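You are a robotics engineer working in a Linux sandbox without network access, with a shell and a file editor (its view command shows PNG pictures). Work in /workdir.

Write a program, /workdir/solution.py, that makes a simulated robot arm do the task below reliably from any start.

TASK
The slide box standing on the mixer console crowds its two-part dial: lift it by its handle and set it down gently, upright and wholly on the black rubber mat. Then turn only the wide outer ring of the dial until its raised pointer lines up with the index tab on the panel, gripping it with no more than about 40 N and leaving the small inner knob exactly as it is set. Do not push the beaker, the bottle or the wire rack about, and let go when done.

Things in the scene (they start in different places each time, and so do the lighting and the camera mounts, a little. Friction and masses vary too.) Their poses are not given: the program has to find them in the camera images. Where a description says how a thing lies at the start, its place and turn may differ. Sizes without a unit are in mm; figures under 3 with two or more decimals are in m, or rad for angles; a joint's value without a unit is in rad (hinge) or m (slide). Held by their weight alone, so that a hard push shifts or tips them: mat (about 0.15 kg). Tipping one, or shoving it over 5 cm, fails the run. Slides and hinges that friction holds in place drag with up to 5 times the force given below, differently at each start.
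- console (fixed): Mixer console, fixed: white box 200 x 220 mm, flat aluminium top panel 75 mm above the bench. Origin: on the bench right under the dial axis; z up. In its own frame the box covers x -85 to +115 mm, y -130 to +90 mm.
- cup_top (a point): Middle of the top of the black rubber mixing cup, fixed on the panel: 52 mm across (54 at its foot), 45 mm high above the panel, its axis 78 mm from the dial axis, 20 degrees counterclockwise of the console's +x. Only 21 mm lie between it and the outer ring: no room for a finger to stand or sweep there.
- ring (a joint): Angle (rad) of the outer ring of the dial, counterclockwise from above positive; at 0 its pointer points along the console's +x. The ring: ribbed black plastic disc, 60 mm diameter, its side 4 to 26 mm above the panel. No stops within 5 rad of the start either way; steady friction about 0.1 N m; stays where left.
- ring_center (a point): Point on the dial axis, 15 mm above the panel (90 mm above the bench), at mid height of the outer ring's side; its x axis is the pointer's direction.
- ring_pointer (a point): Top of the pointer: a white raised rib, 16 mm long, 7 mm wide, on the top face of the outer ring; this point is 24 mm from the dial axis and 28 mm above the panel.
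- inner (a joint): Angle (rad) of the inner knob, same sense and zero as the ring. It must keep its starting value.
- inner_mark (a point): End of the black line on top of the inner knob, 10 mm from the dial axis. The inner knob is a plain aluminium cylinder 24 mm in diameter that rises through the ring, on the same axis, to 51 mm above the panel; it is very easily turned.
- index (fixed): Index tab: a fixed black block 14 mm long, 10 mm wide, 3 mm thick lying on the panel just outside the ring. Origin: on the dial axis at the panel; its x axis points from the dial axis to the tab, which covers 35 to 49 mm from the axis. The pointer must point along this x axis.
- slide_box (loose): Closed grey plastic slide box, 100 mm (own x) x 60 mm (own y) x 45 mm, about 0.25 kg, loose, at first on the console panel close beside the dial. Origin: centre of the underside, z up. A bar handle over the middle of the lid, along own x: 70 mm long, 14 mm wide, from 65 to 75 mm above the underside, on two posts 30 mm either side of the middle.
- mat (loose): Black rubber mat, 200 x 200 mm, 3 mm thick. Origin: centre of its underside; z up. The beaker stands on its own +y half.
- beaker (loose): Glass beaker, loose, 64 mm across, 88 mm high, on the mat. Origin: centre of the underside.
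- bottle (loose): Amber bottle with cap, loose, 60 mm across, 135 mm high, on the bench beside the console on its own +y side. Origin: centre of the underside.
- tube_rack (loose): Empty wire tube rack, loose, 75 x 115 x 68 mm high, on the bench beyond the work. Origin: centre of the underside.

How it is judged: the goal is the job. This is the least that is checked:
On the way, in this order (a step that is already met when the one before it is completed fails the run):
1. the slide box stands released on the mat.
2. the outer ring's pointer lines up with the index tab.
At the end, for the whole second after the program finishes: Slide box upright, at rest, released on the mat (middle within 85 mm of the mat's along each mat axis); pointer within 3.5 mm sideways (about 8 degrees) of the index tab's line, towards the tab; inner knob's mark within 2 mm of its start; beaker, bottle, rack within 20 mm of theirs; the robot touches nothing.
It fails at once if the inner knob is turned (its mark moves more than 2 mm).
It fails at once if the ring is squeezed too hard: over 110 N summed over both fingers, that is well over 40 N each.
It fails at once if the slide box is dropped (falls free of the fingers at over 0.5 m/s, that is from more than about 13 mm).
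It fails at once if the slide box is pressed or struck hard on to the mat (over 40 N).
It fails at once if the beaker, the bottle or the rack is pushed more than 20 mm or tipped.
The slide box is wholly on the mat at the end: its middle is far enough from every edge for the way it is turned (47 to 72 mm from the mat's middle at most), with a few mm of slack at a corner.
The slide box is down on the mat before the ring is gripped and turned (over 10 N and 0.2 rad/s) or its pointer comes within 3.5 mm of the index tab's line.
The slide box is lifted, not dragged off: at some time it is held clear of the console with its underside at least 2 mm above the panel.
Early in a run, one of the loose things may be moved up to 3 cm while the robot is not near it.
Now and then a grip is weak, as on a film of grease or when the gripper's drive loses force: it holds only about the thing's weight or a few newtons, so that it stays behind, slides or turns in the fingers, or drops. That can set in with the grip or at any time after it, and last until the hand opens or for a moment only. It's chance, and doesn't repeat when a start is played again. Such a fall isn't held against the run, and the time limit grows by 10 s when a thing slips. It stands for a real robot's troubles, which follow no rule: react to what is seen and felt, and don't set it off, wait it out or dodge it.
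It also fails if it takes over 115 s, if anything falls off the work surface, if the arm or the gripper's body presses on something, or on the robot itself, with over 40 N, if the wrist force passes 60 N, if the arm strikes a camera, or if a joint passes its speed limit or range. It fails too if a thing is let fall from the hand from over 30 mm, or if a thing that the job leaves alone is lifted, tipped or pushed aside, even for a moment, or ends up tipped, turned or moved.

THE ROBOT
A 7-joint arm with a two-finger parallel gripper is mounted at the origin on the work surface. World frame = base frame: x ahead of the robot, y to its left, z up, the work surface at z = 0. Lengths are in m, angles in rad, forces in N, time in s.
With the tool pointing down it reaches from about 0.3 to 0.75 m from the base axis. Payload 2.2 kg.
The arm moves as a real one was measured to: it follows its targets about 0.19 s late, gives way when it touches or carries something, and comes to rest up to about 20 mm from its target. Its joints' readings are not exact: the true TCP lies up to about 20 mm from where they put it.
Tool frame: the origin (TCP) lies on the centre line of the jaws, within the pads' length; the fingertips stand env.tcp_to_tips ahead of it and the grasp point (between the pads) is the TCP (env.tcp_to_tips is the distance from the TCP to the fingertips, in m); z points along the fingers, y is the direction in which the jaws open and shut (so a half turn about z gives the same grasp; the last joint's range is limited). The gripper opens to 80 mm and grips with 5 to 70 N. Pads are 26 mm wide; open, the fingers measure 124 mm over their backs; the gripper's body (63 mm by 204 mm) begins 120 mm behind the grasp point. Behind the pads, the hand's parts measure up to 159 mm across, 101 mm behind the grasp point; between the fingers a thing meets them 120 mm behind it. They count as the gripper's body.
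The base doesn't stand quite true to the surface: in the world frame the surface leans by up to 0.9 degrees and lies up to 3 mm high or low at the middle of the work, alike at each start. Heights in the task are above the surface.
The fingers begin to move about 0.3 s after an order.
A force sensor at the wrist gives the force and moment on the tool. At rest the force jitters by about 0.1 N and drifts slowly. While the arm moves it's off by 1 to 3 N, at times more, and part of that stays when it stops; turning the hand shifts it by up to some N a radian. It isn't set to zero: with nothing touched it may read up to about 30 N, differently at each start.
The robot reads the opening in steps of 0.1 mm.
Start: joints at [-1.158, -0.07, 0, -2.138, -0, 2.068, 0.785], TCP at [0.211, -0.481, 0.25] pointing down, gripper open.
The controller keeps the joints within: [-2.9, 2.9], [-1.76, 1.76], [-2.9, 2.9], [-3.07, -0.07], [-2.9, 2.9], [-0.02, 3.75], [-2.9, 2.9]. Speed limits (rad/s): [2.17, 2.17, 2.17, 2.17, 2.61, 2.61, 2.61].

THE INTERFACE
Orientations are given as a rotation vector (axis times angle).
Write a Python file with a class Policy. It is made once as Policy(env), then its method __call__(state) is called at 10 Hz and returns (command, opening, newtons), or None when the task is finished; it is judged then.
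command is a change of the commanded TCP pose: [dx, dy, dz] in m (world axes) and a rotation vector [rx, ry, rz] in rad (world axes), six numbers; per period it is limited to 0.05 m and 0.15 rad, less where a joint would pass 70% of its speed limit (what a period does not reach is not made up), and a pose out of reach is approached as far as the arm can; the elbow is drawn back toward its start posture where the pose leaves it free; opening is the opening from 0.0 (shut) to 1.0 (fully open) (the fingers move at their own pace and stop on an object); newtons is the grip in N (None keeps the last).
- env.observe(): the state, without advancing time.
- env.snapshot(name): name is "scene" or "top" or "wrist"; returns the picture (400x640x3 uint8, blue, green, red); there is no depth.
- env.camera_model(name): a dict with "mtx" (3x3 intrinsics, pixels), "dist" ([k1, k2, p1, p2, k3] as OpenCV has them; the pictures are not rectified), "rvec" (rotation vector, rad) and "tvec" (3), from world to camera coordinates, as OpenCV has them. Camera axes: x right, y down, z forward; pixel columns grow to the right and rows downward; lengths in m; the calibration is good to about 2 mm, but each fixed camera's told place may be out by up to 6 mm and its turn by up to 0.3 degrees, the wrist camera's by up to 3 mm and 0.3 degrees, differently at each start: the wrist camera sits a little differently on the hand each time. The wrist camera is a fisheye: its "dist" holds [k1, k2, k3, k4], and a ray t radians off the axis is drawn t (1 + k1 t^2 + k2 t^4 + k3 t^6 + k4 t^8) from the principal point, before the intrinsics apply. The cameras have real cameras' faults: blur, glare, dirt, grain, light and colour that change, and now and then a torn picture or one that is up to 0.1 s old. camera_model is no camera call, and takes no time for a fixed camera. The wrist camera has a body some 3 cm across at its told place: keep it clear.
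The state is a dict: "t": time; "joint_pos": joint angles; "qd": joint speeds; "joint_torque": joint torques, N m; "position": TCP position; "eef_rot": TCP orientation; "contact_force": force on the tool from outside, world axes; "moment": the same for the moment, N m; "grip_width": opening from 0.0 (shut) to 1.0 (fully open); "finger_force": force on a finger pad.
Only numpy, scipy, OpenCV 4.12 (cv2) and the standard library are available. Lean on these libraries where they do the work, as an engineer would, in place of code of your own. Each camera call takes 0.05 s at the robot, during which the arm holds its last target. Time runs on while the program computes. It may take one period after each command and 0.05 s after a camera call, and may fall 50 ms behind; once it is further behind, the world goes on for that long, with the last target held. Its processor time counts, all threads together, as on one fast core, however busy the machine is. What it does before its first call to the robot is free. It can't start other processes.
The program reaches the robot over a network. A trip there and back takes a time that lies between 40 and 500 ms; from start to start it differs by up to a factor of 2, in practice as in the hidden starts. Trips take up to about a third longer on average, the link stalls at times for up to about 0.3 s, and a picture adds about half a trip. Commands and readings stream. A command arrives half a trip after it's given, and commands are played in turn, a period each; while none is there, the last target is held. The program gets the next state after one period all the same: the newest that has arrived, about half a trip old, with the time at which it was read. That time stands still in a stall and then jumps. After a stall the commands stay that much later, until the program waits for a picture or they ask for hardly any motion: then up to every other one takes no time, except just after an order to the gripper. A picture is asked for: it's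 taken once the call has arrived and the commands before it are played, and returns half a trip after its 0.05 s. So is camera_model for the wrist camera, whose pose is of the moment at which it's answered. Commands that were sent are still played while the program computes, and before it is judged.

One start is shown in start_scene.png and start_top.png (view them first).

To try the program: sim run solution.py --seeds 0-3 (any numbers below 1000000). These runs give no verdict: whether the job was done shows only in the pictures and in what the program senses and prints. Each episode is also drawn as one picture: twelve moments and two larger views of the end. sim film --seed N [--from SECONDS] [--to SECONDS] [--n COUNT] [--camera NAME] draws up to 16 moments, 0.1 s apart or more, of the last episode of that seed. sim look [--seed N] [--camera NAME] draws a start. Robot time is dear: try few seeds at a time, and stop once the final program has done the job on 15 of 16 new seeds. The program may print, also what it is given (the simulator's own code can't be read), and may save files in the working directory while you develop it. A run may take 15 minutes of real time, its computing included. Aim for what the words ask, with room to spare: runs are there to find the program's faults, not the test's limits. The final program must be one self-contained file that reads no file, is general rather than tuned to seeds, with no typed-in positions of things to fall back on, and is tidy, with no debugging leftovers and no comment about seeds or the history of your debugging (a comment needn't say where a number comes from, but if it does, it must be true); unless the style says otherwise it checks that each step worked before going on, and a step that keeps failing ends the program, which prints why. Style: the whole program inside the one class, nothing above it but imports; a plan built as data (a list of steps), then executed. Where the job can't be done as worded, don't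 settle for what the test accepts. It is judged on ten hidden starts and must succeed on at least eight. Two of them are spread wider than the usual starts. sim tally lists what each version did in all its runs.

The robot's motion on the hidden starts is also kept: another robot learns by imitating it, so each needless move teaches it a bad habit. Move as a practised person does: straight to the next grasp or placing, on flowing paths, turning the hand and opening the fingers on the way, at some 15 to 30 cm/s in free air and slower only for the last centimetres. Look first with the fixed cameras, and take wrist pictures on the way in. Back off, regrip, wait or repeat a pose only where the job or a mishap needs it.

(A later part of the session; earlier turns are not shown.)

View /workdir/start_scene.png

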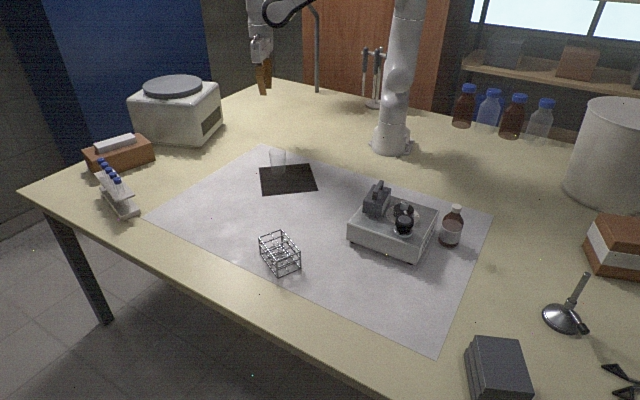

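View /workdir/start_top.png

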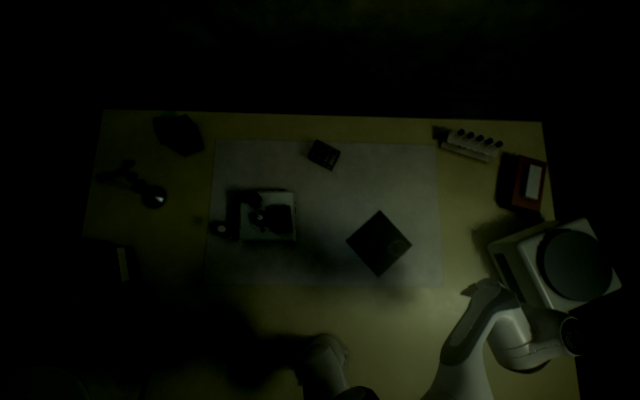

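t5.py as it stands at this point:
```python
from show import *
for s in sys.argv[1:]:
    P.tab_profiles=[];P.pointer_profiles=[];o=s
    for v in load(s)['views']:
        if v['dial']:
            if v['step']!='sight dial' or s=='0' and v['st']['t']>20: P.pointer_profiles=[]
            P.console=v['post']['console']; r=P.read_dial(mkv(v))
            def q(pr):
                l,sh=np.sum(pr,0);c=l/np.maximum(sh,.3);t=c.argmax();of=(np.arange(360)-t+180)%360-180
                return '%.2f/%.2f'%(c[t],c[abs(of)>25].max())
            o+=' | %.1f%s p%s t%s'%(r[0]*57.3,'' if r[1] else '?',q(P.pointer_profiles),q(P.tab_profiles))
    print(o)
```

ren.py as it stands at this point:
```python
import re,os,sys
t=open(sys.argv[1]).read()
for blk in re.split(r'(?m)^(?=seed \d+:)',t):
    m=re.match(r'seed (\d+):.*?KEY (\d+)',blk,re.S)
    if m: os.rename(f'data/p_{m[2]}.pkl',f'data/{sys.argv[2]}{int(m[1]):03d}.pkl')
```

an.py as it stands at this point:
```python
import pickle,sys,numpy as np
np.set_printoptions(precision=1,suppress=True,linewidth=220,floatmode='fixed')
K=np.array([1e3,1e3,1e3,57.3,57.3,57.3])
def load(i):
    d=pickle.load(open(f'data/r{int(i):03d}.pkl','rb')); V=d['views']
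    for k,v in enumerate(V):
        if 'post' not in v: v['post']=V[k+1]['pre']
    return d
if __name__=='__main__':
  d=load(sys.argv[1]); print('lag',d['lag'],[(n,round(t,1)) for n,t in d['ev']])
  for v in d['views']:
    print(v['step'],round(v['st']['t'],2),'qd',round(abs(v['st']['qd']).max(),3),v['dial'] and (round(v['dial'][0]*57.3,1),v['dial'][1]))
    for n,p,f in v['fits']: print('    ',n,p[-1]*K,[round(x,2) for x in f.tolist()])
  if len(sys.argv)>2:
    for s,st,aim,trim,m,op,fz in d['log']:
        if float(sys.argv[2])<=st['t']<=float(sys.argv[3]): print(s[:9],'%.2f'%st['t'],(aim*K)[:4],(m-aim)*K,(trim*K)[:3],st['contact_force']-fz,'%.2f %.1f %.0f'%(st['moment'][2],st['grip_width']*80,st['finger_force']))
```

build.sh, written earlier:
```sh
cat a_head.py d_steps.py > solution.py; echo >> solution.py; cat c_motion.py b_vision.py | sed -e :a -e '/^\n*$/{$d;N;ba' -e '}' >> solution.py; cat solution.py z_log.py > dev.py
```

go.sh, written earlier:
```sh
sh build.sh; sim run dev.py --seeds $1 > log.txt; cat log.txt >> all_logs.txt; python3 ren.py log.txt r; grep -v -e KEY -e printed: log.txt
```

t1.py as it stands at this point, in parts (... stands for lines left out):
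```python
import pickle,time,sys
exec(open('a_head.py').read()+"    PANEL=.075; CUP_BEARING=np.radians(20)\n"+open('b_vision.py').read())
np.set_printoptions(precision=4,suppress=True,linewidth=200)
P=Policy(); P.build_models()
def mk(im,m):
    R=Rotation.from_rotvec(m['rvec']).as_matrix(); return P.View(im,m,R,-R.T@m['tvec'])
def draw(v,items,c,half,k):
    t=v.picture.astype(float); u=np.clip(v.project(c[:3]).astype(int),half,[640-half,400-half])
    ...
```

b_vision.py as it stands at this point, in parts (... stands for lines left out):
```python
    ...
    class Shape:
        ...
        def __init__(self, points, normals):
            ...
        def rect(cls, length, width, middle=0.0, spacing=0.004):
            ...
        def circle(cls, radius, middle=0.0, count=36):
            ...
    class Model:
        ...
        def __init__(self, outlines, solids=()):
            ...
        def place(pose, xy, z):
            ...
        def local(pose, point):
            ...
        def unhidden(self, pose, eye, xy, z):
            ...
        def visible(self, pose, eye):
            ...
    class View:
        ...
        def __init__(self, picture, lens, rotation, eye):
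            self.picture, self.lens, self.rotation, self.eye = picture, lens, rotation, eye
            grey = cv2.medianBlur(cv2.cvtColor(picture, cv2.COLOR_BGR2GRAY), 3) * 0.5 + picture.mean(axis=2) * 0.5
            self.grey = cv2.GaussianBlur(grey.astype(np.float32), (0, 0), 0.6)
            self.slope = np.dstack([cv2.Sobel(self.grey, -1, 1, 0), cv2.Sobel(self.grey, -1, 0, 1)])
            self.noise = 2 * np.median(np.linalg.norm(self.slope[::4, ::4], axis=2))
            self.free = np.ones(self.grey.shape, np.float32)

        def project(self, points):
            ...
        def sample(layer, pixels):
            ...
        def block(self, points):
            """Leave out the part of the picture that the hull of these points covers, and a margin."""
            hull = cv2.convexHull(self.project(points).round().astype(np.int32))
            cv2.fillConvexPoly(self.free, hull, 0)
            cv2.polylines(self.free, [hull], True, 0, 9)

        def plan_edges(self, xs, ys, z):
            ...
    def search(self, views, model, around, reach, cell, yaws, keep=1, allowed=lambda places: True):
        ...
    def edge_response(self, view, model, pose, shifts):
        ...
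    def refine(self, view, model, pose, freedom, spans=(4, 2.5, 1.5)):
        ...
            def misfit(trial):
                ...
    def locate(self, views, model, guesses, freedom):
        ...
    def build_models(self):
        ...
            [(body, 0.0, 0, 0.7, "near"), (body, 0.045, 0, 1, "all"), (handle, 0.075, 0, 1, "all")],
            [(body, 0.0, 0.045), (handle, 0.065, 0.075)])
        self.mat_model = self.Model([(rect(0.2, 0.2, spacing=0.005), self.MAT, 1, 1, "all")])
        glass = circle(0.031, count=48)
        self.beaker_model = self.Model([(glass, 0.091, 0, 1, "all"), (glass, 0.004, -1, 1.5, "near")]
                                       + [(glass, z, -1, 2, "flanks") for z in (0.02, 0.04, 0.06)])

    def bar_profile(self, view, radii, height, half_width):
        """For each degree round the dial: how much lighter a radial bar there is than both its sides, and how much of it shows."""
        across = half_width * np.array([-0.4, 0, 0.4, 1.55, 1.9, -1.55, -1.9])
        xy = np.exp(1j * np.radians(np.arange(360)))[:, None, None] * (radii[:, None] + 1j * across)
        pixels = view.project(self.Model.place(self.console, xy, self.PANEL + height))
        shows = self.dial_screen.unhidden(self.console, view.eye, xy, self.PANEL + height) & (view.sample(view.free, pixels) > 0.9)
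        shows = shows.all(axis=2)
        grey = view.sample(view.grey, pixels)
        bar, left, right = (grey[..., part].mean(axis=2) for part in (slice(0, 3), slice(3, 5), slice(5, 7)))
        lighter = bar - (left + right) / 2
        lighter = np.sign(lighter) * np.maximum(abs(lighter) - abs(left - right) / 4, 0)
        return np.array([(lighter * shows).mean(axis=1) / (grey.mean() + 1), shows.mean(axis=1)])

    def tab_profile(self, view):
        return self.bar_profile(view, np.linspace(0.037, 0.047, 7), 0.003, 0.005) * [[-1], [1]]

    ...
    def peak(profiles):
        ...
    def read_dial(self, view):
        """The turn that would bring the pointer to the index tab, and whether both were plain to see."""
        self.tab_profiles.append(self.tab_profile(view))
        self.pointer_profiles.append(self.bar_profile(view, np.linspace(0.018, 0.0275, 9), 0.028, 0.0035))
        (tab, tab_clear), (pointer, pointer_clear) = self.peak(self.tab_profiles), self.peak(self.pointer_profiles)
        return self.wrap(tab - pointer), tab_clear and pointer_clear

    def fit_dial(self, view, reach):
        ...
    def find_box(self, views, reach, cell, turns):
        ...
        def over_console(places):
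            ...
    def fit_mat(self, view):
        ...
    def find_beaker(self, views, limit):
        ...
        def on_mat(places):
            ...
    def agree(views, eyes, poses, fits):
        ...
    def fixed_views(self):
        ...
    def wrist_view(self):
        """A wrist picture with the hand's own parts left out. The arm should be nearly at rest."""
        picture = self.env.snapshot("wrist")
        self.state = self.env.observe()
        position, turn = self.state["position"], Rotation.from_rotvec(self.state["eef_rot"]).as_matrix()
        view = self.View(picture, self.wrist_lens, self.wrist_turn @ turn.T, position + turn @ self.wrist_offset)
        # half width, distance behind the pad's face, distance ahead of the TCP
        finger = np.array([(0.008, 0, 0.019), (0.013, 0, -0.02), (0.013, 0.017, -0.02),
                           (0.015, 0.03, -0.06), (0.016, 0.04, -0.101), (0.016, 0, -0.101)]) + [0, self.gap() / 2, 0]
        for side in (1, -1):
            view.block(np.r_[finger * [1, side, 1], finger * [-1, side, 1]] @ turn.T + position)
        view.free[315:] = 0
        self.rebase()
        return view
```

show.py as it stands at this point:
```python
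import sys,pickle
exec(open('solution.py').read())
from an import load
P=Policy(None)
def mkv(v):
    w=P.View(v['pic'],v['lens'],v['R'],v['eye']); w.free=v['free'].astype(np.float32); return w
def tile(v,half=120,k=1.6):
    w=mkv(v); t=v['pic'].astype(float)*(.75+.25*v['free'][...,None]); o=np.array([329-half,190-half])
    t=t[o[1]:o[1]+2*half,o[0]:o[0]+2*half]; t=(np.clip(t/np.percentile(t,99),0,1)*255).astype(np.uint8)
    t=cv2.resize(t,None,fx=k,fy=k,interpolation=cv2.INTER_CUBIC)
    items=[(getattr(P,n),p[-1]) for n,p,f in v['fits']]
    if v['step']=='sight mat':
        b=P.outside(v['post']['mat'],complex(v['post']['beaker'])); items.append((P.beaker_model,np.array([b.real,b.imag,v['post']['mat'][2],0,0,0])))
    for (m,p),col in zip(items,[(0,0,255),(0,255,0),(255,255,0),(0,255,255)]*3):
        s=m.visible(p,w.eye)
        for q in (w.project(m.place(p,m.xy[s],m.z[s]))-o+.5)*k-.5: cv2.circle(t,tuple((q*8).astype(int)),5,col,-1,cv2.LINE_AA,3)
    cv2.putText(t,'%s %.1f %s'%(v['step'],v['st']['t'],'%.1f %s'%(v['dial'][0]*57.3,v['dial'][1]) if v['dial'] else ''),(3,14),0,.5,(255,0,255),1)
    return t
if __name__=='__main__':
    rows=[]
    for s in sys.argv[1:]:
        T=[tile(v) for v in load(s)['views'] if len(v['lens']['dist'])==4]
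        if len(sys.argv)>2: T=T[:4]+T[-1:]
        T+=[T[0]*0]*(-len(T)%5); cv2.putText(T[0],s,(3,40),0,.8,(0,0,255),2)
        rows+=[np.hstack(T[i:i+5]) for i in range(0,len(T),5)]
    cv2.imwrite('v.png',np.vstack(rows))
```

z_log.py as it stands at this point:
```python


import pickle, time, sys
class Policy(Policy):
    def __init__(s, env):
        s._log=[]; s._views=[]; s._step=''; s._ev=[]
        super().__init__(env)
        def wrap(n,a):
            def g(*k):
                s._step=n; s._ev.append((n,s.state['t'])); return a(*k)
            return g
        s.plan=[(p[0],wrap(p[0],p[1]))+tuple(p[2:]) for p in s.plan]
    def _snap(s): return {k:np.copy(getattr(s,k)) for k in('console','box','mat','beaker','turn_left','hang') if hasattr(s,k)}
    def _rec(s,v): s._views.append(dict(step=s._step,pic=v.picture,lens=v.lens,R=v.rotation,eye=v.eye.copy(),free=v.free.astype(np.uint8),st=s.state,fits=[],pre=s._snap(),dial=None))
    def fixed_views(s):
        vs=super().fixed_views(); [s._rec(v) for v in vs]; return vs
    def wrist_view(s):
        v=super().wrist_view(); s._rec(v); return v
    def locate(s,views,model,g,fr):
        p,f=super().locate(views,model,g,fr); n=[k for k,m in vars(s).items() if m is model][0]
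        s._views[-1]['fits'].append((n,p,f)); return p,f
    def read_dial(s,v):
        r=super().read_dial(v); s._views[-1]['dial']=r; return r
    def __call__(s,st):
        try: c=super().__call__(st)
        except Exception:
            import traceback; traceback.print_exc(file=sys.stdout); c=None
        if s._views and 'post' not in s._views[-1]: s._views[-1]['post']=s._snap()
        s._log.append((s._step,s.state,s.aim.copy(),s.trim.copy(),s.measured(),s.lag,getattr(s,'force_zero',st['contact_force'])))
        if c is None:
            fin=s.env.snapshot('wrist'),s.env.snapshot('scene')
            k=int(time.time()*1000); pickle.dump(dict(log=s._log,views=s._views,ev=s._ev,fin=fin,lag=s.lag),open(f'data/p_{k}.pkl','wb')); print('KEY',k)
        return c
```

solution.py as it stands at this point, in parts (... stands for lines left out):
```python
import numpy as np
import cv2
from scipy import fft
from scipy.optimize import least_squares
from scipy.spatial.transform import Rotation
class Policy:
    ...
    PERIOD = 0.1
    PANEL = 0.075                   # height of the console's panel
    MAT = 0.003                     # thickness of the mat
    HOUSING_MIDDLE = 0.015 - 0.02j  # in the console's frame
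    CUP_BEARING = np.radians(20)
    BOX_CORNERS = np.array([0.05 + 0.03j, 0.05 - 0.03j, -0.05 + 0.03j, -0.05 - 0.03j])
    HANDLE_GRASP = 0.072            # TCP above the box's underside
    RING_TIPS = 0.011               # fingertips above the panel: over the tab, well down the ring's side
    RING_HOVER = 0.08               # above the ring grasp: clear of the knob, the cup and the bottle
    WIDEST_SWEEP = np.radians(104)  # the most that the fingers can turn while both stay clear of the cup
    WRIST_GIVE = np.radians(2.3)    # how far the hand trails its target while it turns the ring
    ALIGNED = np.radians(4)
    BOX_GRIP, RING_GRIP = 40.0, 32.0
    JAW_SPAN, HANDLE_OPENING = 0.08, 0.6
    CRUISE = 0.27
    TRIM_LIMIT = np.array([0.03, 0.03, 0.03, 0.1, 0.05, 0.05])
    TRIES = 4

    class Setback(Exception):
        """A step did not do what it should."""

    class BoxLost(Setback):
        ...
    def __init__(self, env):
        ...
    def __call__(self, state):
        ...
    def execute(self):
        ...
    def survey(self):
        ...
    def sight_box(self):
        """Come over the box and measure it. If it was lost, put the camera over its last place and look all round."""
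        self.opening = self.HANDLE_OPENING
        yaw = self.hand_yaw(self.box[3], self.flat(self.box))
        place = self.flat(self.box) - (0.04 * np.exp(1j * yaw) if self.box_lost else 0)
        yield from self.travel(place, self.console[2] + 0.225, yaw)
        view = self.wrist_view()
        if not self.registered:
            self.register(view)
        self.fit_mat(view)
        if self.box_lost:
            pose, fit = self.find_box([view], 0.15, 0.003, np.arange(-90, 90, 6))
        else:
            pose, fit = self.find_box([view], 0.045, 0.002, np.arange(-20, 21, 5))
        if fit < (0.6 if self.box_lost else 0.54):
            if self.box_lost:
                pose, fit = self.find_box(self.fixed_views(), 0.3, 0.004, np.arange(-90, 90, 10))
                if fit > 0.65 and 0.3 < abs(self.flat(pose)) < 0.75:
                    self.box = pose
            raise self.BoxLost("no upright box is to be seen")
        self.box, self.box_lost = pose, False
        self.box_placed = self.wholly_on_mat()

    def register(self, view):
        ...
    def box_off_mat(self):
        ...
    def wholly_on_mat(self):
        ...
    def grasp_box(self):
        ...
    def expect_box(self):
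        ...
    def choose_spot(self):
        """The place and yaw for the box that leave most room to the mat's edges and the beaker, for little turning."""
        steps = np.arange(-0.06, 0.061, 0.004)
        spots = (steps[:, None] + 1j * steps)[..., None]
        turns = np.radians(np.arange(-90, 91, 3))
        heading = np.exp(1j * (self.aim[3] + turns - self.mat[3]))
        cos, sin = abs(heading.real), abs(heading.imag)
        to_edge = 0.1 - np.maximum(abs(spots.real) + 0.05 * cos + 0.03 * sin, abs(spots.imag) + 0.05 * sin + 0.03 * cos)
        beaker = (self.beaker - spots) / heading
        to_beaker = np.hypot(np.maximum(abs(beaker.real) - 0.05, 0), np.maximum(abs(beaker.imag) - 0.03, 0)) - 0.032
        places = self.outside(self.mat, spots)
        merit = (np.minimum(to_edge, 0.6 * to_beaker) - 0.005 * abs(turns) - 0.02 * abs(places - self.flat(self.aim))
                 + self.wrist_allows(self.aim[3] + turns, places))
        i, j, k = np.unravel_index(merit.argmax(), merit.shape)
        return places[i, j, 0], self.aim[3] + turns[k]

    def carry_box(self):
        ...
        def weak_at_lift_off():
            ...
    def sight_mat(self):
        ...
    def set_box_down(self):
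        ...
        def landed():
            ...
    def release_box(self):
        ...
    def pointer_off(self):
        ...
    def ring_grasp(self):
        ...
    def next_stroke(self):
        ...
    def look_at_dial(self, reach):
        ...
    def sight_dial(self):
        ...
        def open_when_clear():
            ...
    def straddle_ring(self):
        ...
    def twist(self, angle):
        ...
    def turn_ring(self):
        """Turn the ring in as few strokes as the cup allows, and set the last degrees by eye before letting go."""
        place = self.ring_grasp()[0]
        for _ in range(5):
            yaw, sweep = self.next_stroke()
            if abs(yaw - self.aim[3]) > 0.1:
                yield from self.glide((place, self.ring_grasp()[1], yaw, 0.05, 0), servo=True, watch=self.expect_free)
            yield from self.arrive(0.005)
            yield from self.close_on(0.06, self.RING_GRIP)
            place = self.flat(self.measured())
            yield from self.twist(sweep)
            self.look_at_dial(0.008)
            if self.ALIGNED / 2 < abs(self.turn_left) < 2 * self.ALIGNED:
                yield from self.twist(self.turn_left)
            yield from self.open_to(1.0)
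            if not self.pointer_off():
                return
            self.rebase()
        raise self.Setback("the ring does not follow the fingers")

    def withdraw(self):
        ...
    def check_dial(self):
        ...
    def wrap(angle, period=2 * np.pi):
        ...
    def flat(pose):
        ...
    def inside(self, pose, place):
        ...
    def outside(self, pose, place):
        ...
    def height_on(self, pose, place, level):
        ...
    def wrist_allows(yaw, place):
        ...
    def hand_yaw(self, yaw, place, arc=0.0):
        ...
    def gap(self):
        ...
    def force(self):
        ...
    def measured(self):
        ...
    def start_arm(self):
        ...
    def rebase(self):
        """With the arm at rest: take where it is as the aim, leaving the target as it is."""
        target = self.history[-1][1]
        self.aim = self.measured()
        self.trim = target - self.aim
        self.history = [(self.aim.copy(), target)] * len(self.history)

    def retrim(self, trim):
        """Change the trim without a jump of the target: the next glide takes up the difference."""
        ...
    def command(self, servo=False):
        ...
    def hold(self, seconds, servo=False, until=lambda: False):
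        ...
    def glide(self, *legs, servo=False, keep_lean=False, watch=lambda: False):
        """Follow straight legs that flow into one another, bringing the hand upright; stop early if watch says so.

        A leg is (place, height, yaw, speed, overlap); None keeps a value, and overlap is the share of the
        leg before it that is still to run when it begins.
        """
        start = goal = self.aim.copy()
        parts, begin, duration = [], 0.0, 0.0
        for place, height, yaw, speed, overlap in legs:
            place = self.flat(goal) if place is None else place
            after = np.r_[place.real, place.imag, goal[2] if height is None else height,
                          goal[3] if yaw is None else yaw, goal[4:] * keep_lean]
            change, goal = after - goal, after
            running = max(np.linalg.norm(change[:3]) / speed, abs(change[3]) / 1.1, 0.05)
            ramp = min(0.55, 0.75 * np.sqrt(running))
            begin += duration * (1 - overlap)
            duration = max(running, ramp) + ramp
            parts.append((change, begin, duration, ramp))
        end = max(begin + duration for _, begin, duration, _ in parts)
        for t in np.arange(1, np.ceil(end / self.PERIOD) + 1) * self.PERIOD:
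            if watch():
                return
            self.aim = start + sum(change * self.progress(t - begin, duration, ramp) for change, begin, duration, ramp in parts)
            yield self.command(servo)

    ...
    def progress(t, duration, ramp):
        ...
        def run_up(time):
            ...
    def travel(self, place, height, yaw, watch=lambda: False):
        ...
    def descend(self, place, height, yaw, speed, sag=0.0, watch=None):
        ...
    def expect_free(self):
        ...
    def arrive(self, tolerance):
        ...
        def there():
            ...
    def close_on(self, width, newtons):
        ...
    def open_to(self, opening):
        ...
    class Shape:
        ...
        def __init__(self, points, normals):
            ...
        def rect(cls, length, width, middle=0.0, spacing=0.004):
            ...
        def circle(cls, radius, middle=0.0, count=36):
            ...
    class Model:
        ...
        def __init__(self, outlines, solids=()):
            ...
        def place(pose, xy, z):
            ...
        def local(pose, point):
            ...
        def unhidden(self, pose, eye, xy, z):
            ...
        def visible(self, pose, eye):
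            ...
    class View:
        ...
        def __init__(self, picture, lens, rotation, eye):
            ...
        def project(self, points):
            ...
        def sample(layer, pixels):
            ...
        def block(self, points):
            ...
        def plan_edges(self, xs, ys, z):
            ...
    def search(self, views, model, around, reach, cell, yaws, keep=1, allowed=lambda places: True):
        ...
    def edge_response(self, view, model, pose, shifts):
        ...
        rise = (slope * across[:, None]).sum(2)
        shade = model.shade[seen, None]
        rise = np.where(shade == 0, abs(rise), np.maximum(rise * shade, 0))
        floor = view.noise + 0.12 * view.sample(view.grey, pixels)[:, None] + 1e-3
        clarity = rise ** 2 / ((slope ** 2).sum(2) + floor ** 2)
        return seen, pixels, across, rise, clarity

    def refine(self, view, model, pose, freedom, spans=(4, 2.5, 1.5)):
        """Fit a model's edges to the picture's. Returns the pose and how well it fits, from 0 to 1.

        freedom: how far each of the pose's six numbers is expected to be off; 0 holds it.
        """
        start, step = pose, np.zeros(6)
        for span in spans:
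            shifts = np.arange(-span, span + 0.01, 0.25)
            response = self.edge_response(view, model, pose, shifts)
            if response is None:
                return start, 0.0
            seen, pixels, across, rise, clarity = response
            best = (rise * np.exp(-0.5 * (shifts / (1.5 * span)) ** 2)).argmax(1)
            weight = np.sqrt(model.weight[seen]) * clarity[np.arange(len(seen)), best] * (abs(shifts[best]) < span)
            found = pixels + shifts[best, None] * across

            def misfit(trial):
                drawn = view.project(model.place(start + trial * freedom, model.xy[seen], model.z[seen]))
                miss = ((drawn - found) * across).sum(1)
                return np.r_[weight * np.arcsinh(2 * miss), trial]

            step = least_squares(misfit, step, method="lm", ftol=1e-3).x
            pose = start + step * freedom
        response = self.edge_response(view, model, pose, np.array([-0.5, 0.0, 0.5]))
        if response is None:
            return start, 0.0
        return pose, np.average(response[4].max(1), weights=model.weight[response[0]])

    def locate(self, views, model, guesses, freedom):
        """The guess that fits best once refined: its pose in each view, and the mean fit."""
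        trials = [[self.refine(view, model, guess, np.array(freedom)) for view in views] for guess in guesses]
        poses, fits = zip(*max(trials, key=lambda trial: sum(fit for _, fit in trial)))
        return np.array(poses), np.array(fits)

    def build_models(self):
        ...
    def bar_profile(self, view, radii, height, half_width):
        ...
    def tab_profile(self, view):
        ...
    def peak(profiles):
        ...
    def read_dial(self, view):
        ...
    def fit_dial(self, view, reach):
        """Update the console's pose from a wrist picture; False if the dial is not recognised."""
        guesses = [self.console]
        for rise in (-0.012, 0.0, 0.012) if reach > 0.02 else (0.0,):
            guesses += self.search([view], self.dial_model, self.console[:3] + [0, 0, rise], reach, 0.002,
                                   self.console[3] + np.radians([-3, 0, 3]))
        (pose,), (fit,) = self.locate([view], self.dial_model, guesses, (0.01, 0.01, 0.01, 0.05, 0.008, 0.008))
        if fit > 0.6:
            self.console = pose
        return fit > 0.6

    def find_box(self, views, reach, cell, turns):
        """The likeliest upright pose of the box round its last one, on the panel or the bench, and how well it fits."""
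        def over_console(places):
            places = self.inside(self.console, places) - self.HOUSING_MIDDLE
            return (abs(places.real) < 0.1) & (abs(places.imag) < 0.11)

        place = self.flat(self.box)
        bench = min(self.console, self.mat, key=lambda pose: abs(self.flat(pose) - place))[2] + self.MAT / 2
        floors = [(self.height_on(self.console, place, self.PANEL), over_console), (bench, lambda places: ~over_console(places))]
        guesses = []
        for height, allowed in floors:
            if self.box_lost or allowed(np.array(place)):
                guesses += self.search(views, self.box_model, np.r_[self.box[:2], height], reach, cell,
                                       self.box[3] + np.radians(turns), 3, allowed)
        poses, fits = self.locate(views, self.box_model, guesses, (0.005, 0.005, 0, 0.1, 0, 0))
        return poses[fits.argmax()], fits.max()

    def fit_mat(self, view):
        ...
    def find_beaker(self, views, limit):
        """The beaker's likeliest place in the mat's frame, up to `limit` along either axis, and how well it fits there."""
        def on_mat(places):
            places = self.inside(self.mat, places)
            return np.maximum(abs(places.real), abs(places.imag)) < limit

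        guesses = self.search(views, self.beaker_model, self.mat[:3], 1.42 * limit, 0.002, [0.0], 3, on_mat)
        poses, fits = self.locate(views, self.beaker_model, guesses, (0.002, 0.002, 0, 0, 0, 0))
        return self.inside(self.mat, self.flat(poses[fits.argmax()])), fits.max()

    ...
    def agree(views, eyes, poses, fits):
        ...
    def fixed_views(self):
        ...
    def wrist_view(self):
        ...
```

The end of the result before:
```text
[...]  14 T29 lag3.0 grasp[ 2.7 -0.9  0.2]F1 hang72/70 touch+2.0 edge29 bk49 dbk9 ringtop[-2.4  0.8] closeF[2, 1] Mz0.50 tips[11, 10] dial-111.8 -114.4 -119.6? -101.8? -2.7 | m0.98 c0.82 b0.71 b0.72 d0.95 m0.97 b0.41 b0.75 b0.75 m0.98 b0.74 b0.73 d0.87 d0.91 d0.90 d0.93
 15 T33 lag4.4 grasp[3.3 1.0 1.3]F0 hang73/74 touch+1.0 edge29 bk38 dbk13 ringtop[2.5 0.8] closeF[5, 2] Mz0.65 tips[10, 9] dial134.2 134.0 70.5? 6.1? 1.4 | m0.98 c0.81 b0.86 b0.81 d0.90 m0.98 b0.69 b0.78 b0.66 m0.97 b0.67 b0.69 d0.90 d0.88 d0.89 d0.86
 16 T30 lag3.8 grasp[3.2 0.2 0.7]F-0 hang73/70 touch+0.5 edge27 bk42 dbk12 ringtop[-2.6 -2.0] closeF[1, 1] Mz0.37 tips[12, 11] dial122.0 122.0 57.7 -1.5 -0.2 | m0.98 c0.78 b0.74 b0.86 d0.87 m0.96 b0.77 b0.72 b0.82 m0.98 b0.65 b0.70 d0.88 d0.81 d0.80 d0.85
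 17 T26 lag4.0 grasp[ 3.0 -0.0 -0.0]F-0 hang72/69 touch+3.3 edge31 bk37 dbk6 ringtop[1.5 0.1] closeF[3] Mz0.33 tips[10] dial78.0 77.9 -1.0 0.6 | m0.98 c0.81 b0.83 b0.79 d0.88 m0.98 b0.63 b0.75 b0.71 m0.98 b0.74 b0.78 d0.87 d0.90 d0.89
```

```bash
cd /workdir; python3 - <<'E'
s=open('b_vision.py').read()
s=s.replace('''            cv2.fillConvexPoly(self.free, hull, 0)
            cv2.polylines(self.free, [hull], True, 0, 9)
''','''            cv2.fillConvexPoly(self.uncovered, hull, 0)
            self.free = cv2.erode(self.uncovered, cv2.getStructuringElement(cv2.MORPH_ELLIPSE, (9, 9)))
''').replace('"""Leave out the part of the picture that the hull of these points covers, and a margin."""','"""Mark the hull of these points as covered; edges are sought only in what is free of it by a margin."""')
s=s.replace("self.free = np.ones(self.grey.shape, np.float32)","self.free = self.uncovered = np.ones(self.grey.shape, np.float32)")
s=s.replace("self.PANEL + height) & (view.sample(view.free, pixels) > 0.9)\n        shows = shows.all(axis=2)","self.PANEL + height)\n        shows = (shows & (view.sample(cover, pixels) > 0.9)).all(axis=2)")
s=s.replace("def bar_profile(self, view, radii,","def bar_profile(self, view, cover, radii,").replace("self.bar_profile(view, np.linspace(0.037","self.bar_profile(view, view.free, np.linspace(0.037").replace("self.bar_profile(view, np.linspace(0.018","self.bar_profile(view, view.uncovered, np.linspace(0.018")
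s=s.replace("        view.free[315:] = 0\n","").replace("        # half width, distance","        view.uncovered[self.HAND_ROW:] = 0\n        # A finger: half width, distance")
open('b_vision.py','w').write(s)
s=open('a_head.py').read()
s=s.replace("    CRUISE =","    HAND_ROW = 320                  # the gripper's body fills the wrist picture from this row down\n    CRUISE =")
open('a_head.py','w').write(s)
s=open('show.py').read()
s=s.replace("w.free=v['free'].astype(np.float32);","w.free=v['free'].astype(np.float32); w.uncovered=cv2.dilate(w.free,cv2.getStructuringElement(cv2.MORPH_ELLIPSE,(9,9)));")
open('show.py','w').write(s)
E
sh build.sh; python3 t5.py 6 11 12 13 14 15 16 17
cat dev.py - > drop.py <<'E'

class Policy(Policy):
    _n=0;_done=False
    def __call__(s,st):
        c=super().__call__(st)
        if c is not None and s._step=='carry box' and not s._done:
            s._n+=1
            if s._n>=14: c=(c[0],0.0 if s._n>16 else 0.3,c[2])
        elif s._n: s._done=True
        return c
E
sim run drop.py --seeds 15,16,17 > log.txt; cat log.txt; python3 ren.py log.txt x
```

```text
6 | 124.7 p0.47/0.02 t0.70/0.05 | 125.3 p0.32/0.01 t0.58/0.09 | 60.4 p0.84/0.02 t0.58/0.09 | -3.1 p0.49/0.04 t0.60/0.09 | 2.1 p1.05/0.05 t0.61/0.06
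11 | -127.1 p2.10/0.01 t0.86/0.10 | -126.3 p1.60/0.01 t0.71/0.06 | -63.3? p0.29/0.01 t0.72/0.06 | -31.8? p0.03/0.01 t0.67/0.06 | -3.7 p1.11/0.00 t0.59/0.05
12 | 164.9 p2.65/0.03 t0.59/0.06 | 164.7 p2.81/0.01 t0.51/0.04 | 79.5 p1.28/0.17 t0.54/0.05 | -3.4 p1.01/0.11 t0.52/0.07 | -1.3 p2.04/0.00 t0.52/0.07
13 | 175.2 p1.49/0.03 t0.67/0.06 | 174.8 p1.47/0.01 t0.64/0.09 | 86.3 p1.62/0.04 t0.69/0.09 | -0.7 p1.58/0.02 t0.73/0.09 | 0.8 p1.91/0.04 t0.72/0.07
14 | 103.8? p1.59/0.00 t0.04/0.03 | -114.8 p1.56/0.00 t0.63/0.06 | -56.5? p0.67/0.02 t0.55/0.06 | -102.0? p0.03/0.02 t0.47/0.08 | -2.9 p1.97/0.01 t0.47/0.06
15 | 134.4 p1.54/0.01 t0.56/0.18 | 134.1 p1.54/0.00 t0.46/0.09 | 65.3 p1.33/0.03 t0.46/0.09 | -0.3? p0.83/0.02 t0.46/0.09 | 1.5 p1.16/0.01 t0.46/0.06
16 | 122.0 p1.71/0.02 t0.73/0.12 | 122.1 p1.77/0.00 t0.62/0.11 | 57.7 p0.79/0.07 t0.62/0.11 | -0.8 p0.71/0.11 t0.57/0.11 | -0.2 p1.15/0.00 t0.53/0.07
17 | 77.7 p0.71/0.05 t0.42/0.08 | 77.7 p0.93/0.01 t0.44/0.09 | -1.0 p1.11/0.06 t0.51/0.09 | 0.5 p2.19/0.01 t0.56/0.07
seed 15: ran (32.28 s, 2.05 s of it while the program computed)
  peaks (forces smoothed over 0.04 s; joint_speed as a share of its limit): {'wrist_N': 3.95, 'joint_speed': 0.53}
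  printed:
    9.8 s, carry box: the box has slipped out of the fingers
    12.2 s, sight box: no upright box is to be seen
    21.7 s, grasp box: the fingers closed to 0 mm with 0 N
    23.4 s, sight box: no upright box is to be seen
    24.9 s, sight box: no upright box is to be seen
    28.9 s, sight box: no upright box is to be seen
    Giving up: 'sight box' keeps failing.
    KEY 1799219115429
seed 16: ran (20.43 s, 2.38 s of it while the program computed)
  peaks (forces smoothed over 0.04 s; joint_speed as a share of its limit): {'wrist_N': 4.45, 'joint_speed': 0.39}
  printed:
    8.4 s, carry box: the box has slipped out of the fingers
    10.1 s, sight box: no upright box is to be seen
    13.8 s, sight box: no upright box is to be seen
    15.6 s, sight box: no upright box is to be seen
    17.6 s, sight box: no upright box is to be seen
    Giving up: 'sight box' keeps failing.
    KEY 1799219105623
seed 17: ran (35.59 s, 1.08 s of it while the program computed)
  peaks (forces smoothed over 0.04 s; joint_speed as a share of its limit): {'wrist_N': 6.86, 'joint_speed': 0.47}
  printed:
    10.2 s, carry box: the box has slipped out of the fingers
    Done after 33.5 s.
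    KEY 1799219119130
seed 15 drawn, picture: /workdir/pics/film_46_15.png
seed 16 drawn, picture: /workdir/pics/film_46_16.png
seed 17 drawn, picture: /workdir/pics/film_46_17.png
3 run
```

```bash
cd /workdir; cp data/x015.pkl data/r915.pkl; cp data/x016.pkl data/r916.pkl; cp data/x017.pkl data/r917.pkl; python3 - <<'E'
from show import *
from an import K
rows=[]
for s in (915,916,917):
    V=[v for v in load(s)['views'][3:] if len(v['lens']['dist'])==4][:3]
    for v in load(s)['views'][3:]: print(s,v['step'],round(v['st']['t'],1),v['st']['position']*1e3,[(n,(p[-1]*K)[:4],f.round(2).tolist()) for n,p,f in v['fits'] if n=='box_model'])
    r=[]
    for v in V:
        t=v['pic'].copy(); w=mkv(v)
        for n,p,f in v['fits']:
            m=getattr(P,n); i=m.visible(p[-1],w.eye)
            for q in w.project(m.place(p[-1],m.xy[i],m.z[i]))[::2]: cv2.circle(t,tuple(q.astype(int)),0,(0,0,255))
        r.append(t)
    rows.append(np.hstack(r))
cv2.imwrite('v.png',np.vstack(rows))
E
```

View /workdir/v.png

```text
915 sight box 12.2 [ 442.3 -240.6  232.7] [('box_model', array([ 562.3, -135.2,    7.3, -107.3]), [0.46])]
915 sight box 12.2 [ 442.3 -240.6  232.7] []
915 sight box 12.2 [ 442.3 -240.6  232.7] [('box_model', array([ 551.6, -122.5,    7.3, -113.1]), [0.62, 0.71])]
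915 sight box 16.0 [565.4 -84.0 231.2] [('box_model', array([484.3,  17.9,  82.3, -24.1]), [0.63])]
915 sight box 23.4 [487.9  18.1 230.0] [('box_model', array([508.0,  63.9,  83.1, -42.8]), [0.25])]
915 sight box 24.9 [455.8  31.2 231.7] [('box_model', array([ 542.6, -106.6,    9.3,   58.5]), [0.55])]
915 sight box 24.9 [455.8  31.2 231.7] []
915 sight box 24.9 [455.8  31.2 231.7] [('box_model', array([ 551.0, -120.4,    9.3, -117.5]), [0.62, 0.67])]
915 sight box 28.9 [ 531.5 -156.1  231.8] [('box_model', array([ 554.4, -121.4,    5.0, -105.6]), [0.49])]
915 sight box 28.9 [ 531.5 -156.1  231.8] []
915 sight box 28.9 [ 531.5 -156.1  231.8] [('box_model', array([ 775.6,  -45.9,    5.0, -175.3]), [0.55, 0.73])]
916 sight box 10.1 [507.6  33.1 226.7] [('box_model', array([548.0, -28.9,   3.5,  -9.4]), [0.53])]
916 sight box 10.1 [507.6  33.1 226.7] []
916 sight box 10.1 [507.6  33.1 226.7] [('box_model', array([ 689.8,  155.7,    3.5, -106.7]), [0.69, 0.51])]
916 sight box 13.8 [671.7 107.7 226.2] [('box_model', array([ 659.8,  208.6,    8.6, -143.1]), [0.44])]
916 sight box 13.8 [671.7 107.7 226.2] []
916 sight box 13.8 [671.7 107.7 226.2] [('box_model', array([ 788.0,   77.5,    8.6, -162.6]), [0.41, 0.58])]
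916 sight box 15.6 [672.3 105.3 225.9] [('box_model', array([ 659.8,  208.5,    8.3, -143.3]), [0.45])]
916 sight box 15.6 [672.3 105.3 225.9] []
916 sight box 15.6 [672.3 105.3 225.9] [('box_model', array([ 789.7,   80.4,    8.3, -160.9]), [0.41, 0.59])]
916 sight box 17.6 [672.8 103.4 225.7] [('box_model', array([ 659.8,  208.7,    8.4, -143.0]), [0.45])]
916 sight box 17.6 [672.8 103.4 225.7] []
916 sight box 17.6 [672.8 103.4 225.7] [('box_model', array([ 790.4,   82.1,    8.4, -160.6]), [0.41, 0.58])]
917 sight box 11.8 [ 507.8 -195.8  229.5] [('box_model', array([578.6, -99.7,   3.4,  40.1]), [0.83])]
917 sight mat 18.1 [ 510.5 -214.6  197.2] [('box_model', array([ 511.2, -214.1,  126.7,   38.7]), [0.85])]
917 release box 22.2 [ 506.1 -208.3   78.1] [('box_model', array([ 505.6, -206.3,    9.3,   38.8]), [0.79])]
917 sight dial 25.6 [612.7 205.0 191.0] []
917 turn ring 30.7 [615.3 215.3 114.9] []
917 check dial 33.5 [585.5 162.2 193.9] []
```

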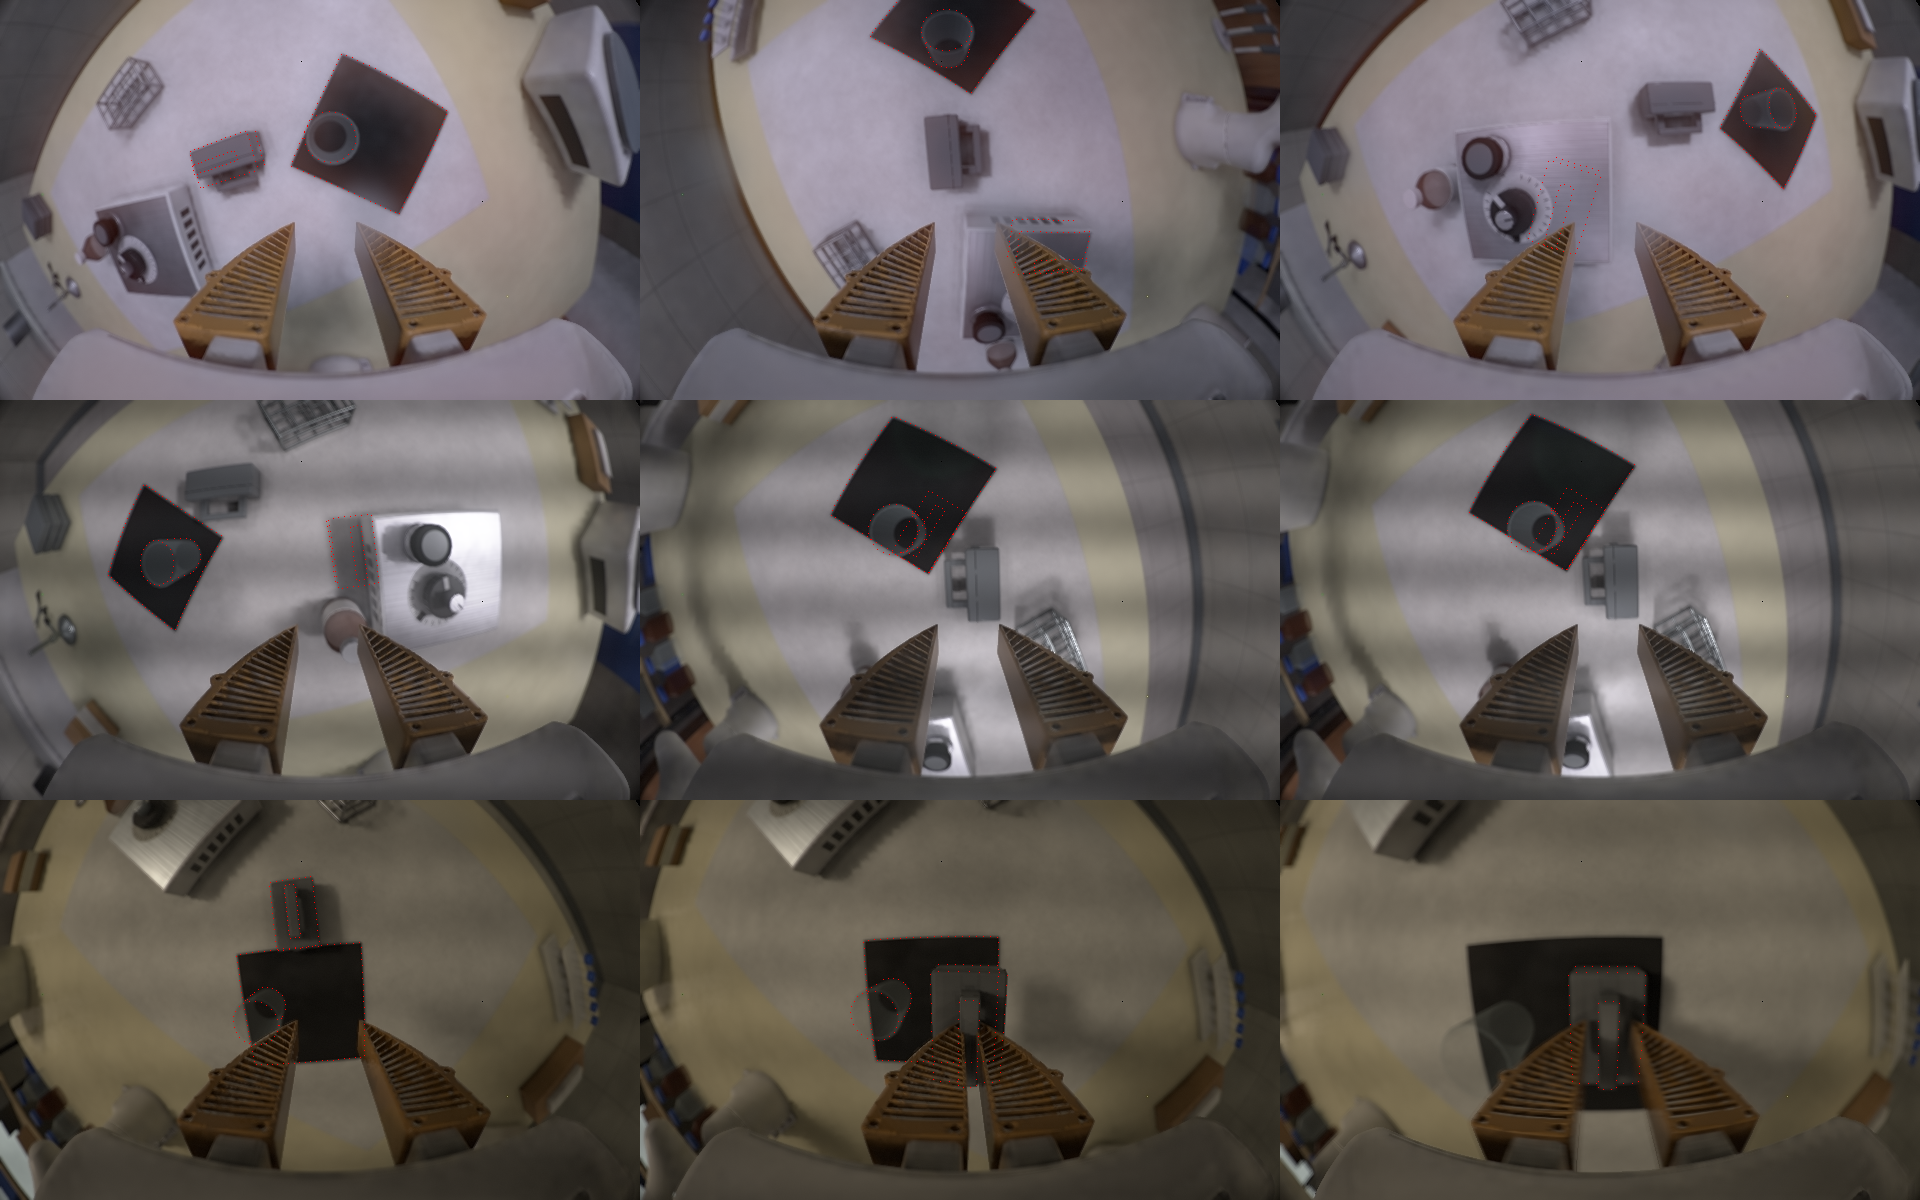

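```bash
cd /workdir; cat > t7.py <<'E'
from show import *
D={s:load(s)['views'] for s in (1,3,7,8,9,10,12,13,15,16,17)}
def run(name,fr,ph=.028):
    out=[]
    for s,V in D.items():
        V=[v for v in V if v['dial']]; P.tab_profiles=[]; r=[]
        for v in V:
            w=mkv(v); C=v['post']['console']
            if v['step']=='turn ring':
                g=C.copy(); g[3]=yaw; C,_=P.refine(w,P.dial_model,g,np.array(fr))
            elif v['step']!='check dial': yaw=C[3]
            P.console=C; P.tab_profiles.append(P.tab_profile(w))
            p=P.peak([P.bar_profile(w,w.uncovered,np.linspace(.018,.0275,9),ph,.0035)])[0]
            r.append(P.wrap(P.peak(P.tab_profiles)[0]-p)*57.3)
        out.append(r[-2]-r[-1])
    print(name,np.round(out,1),np.mean(out).round(1))
run('free',(.01,.01,.01,.05,.008,.008))
run('yaw held',(.01,.01,.01,0,.008,.008))
run('loose lean',(.01,.01,.01,.05,.03,.03))
run('h27',(.01,.01,.01,.05,.008,.008),.027)
run('h29',(.01,.01,.01,.05,.008,.008),.029)
E
python3 t7.py
```

```text
free [-0.2 -0.7 -0.6 -0.3 -0.9 -2.2 -2.2 -1.8 -1.8 -1.3 -1.2] -1.2
yaw held [ 2.4  1.2  1.4  1.6  1.3  0.1 -0.5 -0.4  1.0 -0.0 -1.1] 0.6
loose lean [-0.1 -0.5 -0.5 -0.0 -0.9  0.3 -1.8 -1.9  1.1 -1.2  0.4] -0.5
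h27 [-0.4 -1.0 -1.0 -0.6 -1.1 -2.6 -2.9 -2.5 -1.9 -2.0 -2.1] -1.6
h29 [ 0.1 -0.3 -0.3 -0.0 -0.8 -1.8 -1.4 -1.1 -0.7 -0.5 -0.3] -0.6
```

```bash
cd /workdir; python3 - <<'E'
def sub(f,*pairs):
    s=open(f).read()
    for a,b in pairs:
        assert a in s,(f,a); s=s.replace(a,b)
    open(f,'w').write(s)
sub('b_vision.py',
("(0.01, 0.01, 0.01, 0.05, 0.008, 0.008))","(0.01, 0.01, 0.01, 0.02, 0.018, 0.018))"),
("def refine(self, view, model, pose, freedom, spans=(4, 2.5, 1.5)):","def refine(self, view, model, pose, freedom, in_view):"),
("0 holds it.\n","0 holds it.\n        in_view: the share of the edges that must be in view for the fit to count in full.\n"),
("for span in spans:","for span in (4, 2.5, 1.5):"),
("        return pose, np.average(response[4].max(1), weights=model.weight[response[0]])\n",
"""        weight, clarity = model.weight[response[0]], response[4].max(1)
        return pose, weight @ clarity / max(weight.sum(), in_view * model.weight[model.visible(pose, view.eye)].sum())
"""),
("def locate(self, views, model, guesses, freedom):","def locate(self, views, model, guesses, freedom, in_view=0.0):"),
("its pose in each view, and the mean fit.","its pose and its fit in each view."),
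("np.array(freedom)) for","np.array(freedom), in_view) for"),
("""(0.005, 0.005, 0, 0.1, 0, 0))
        return poses[fits.argmax()], fits.max()""","""(0.005, 0.005, 0, 0.1, 0, 0), in_view=0.8)
        return poses[fits.argmax()], fits.mean()"""),
("guesses, (0.002, 0.002, 0, 0, 0, 0))","guesses, (0.002, 0.002, 0, 0, 0, 0), in_view=0.5)"),
("self.free = self.uncovered = np.ones(self.grey.shape, np.float32)","self.uncovered = np.ones(self.grey.shape, np.float32)\n            self.free = self.uncovered.copy()"),
)
sub('d_steps.py',("if fit > 0.65 and 0.3","if fit > 0.56 and 0.3"),
("if self.ALIGNED / 2 < abs(self.turn_left) < 2 * self.ALIGNED:","if 0.6 * self.ALIGNED < abs(self.turn_left) < 2 * self.ALIGNED:"),
("                 + self.wrist_allows(","                 - 0.3 * np.maximum(abs(abs(places) - 0.52) - 0.18, 0) + self.wrist_allows("),
("to the mat's edges and the beaker, for little turning.","to the mat's edges and the beaker, in easy reach."))
sub('a_head.py',("np.radians(2.3)    # how far the hand trails its target while it turns the ring","np.radians(2.8)    # how far the ring trails the hand's target while it is turned"),
("0.03, 0.1, 0.05","0.03, 0.14, 0.08"),("0.08, 0.05])","0.08, 0.08])"))
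sub('c_motion.py',
('''leaving the target as it is."""
        target = self.history[-1][1]
        self.aim = self.measured()
        self.trim = target - self.aim
        self.history = [(self.aim.copy(), target)] * len(self.history)
''','''leaving the target as it is.

        A shortfall beyond what friction explains is motion that the controller dropped, and is written off.
        """
        self.aim = self.measured()
        self.trim = np.clip(self.history[-1][1] - self.aim, -self.TRIM_LIMIT / 2, self.TRIM_LIMIT / 2)
        self.history = [(self.aim.copy(), self.aim + self.trim)] * len(self.history)
'''),
('''            change, goal = after - goal, after
            running = max(np.linalg.norm(change[:3]) / speed, abs(change[3]) / 1.1, 0.05)
''','''            change = after - goal
            wrist_turn = change[3] - np.angle(place / self.flat(goal))
            running = max(np.linalg.norm(change[:3]) / speed, max(abs(change[3]), abs(wrist_turn)) / self.TURN_RATE, 0.05)
'''),
("            parts.append((change, begin, duration, ramp))\n","            parts.append((change, begin, duration, ramp))\n            goal = after\n"))
sub('a_head.py',("    CRUISE = 0.27","    CRUISE, TURN_RATE = 0.27, 1.1"))
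sub('z_log.py',("def locate(s,views,model,g,fr):","def locate(s,views,model,g,fr,**k):"),("super().locate(views,model,g,fr)","super().locate(views,model,g,fr,**k)"))
E
sh build.sh; awk 'length>125' solution.py | wc -l; cat dev.py - > drop.py <<'E'

class Policy(Policy):
    _n=0;_done=False
    def __call__(s,st):
        if not s._done and s._step=='carry box': st=dict(st,finger_force=5.0); s._n+=1
        elif s._n: s._done=True
        return super().__call__(st)
E
sim run drop.py --seeds 18 | grep -v KEY;  sh go.sh 20-27 | grep -v -e drawn ; python3 st.py 20 21 22 23 24 25 26 27
```

```text
6
seed 18: ran (36.98 s, 1.12 s of it while the program computed)
  peaks (forces smoothed over 0.04 s; joint_speed as a share of its limit): {'wrist_N': 8.26, 'joint_speed': 0.42}
  printed:
    8.6 s, carry box: the grip has gone weak
    Done after 34.7 s.
seed 18 drawn, picture: /workdir/pics/film_47_18.png
1 run
seed 20: ran (34.2 s, 1.0 s of it while the program computed)
  peaks (forces smoothed over 0.04 s; joint_speed as a share of its limit): {'wrist_N': 9.53, 'joint_speed': 0.44}
    Done after 32.0 s.
seed 21: ran (30.1 s, 0.95 s of it while the program computed)
  peaks (forces smoothed over 0.04 s; joint_speed as a share of its limit): {'wrist_N': 8.55, 'joint_speed': 0.42}
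    8.6 s, carry box: the grip has gone weak
    Done after 27.9 s.
seed 22: ran (33.87 s, 0.97 s of it while the program computed)
  peaks (forces smoothed over 0.04 s; joint_speed as a share of its limit): {'wrist_N': 7.66, 'joint_speed': 0.41}
    Done after 31.8 s.
seed 23: ran (27.83 s, 0.95 s of it while the program computed)
  peaks (forces smoothed over 0.04 s; joint_speed as a share of its limit): {'wrist_N': 5.12, 'joint_speed': 0.41}
    Done after 25.7 s.
seed 24: ran (31.63 s, 0.97 s of it while the program computed)
  peaks (forces smoothed over 0.04 s; joint_speed as a share of its limit): {'wrist_N': 6.71, 'joint_speed': 0.42}
    Done after 29.6 s.
seed 25: ran (31.87 s, 1.04 s of it while the program computed)
  peaks (forces smoothed over 0.04 s; joint_speed as a share of its limit): {'wrist_N': 4.79, 'joint_speed': 0.42}
    Done after 29.9 s.
seed 26: ran (33.89 s, 1.04 s of it while the program computed)
  peaks (forces smoothed over 0.04 s; joint_speed as a share of its limit): {'wrist_N': 5.97, 'joint_speed': 0.41}
    Done after 31.7 s.
seed 27: ran (29.07 s, 0.9 s of it while the program computed)
  peaks (forces smoothed over 0.04 s; joint_speed as a share of its limit): {'wrist_N': 10.7, 'joint_speed': 0.42}
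    Done after 27.0 s.
8 run
 20 T32 lag4.0 grasp[ 3.5 -0.5  0.5]F-0 hang73/69 touch+2.6 edge28 bk49 dbk13 ringtop[ 1.2 -1.6] closeF[3, 3] Mz0.47 tips[11, 10] dial-158.0 -157.5 -77.5 -75.8? -3.4 | m0.98 c0.74 b0.76 b0.66 d0.89 m0.97 b0.81 b0.74 b0.73 m0.99 b0.79 b0.74 d0.86 d0.85 d0.84 d0.89
 21 T28 lag4.0 grasp[2.2 0.5 0.6]F0 grasp[ 1.9 -0.9  0.2]F2 hang72/72 touch+2.6 edge24 bk51 dbk4 ringtop[1.4 0.4] closeF[4] Mz0.74 tips[11] dial-100.9 -100.7 0.6? 0.8 | m0.99 c0.78 b0.73 b0.61 d0.86 m0.98 b0.57 b0.83 b0.68 m0.98 b0.66 b0.84 d0.86 d0.86 d0.85
 22 T32 lag4.0 grasp[ 3.4 -0.7  0.1]F0 hang72/73 touch+5.5 edge26 bk39 dbk11 ringtop[ 2.8 -2.2] closeF[1, 1] Mz0.66 tips[9, 8] dial156.6 156.5 75.7 0.3 0.8 | m0.98 c0.76 b0.71 b0.44 d0.86 m0.98 b0.83 b0.74 b0.82 m0.99 b0.68 b0.77 d0.86 d0.91 d0.90 d0.87
 23 T26 lag3.7 grasp[2.3 0.8 0.7]F-0 hang73/72 touch+1.8 edge14 bk34 dbk8 ringtop[1.1 0.4] closeF[3] Mz0.50 tips[11] dial88.7 89.0 -1.1 -1.0 | m0.98 c0.84 b0.88 b0.64 d0.86 m0.98 b0.46 b0.79 b0.83 m0.99 b0.79 b0.83 d0.89 d0.84 d0.87
 24 T30 lag3.0 grasp[ 2.8 -0.3  0.6]F0 hang73/75 touch+4.4 edge24 bk45 dbk13 ringtop[-2.9  0.9] closeF[3, 1] Mz0.60 tips[11, 9] dial-141.3 -140.0 -67.2 -2.1? -1.9 | m0.99 c0.73 b0.72 b0.76 d0.87 m0.98 b0.49 b0.83 b0.74 m0.98 b0.75 b0.80 d0.90 d0.83 d0.82 d0.88
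 25 T30 lag3.0 grasp[2.5 0.3 0.6]F-0 hang73/73 touch+3.4 edge23 bk47 dbk10 ringtop[-2.4 -0.6] closeF[1, 1] Mz0.48 tips[10, 10] dial164.4 165.3 79.5 0.4 0.3 | m0.98 c0.80 b0.73 b0.72 d0.91 m0.98 b0.47 b0.75 b0.87 m0.98 b0.68 b0.80 d0.92 d0.87 d0.87 d0.89
 26 T32 lag4.0 grasp[ 1.9 -0.7 -0.2]F0 hang72/70 touch+0.5 edge17 bk44 dbk6 ringtop[1.4 0.2] closeF[5, 2] Mz0.51 tips[8, 9] dial-111.7 -110.7 -56.8 -0.6? 1.2 | m0.98 c0.86 b0.85 b0.67 d0.87 m0.97 b0.32 b0.74 b0.59 m0.97 b0.70 b0.64 d0.80 d0.79 d0.79 d0.88
 27 T27 lag4.1 grasp[ 3.7 -0.7  0.2]F1 hang72/69 touch-0.3 edge26 bk45 dbk9 ringtop[ 1.4 -0.2] closeF[4] Mz0.46 tips[10] dial-88.8? -91.4 -0.3? -0.1 | m0.98 c0.83 b0.81 b0.94 d0.92 m0.96 b0.42 b0.69 b0.80 m0.99 b0.75 b0.82 d0.88 d0.90 d0.90
```

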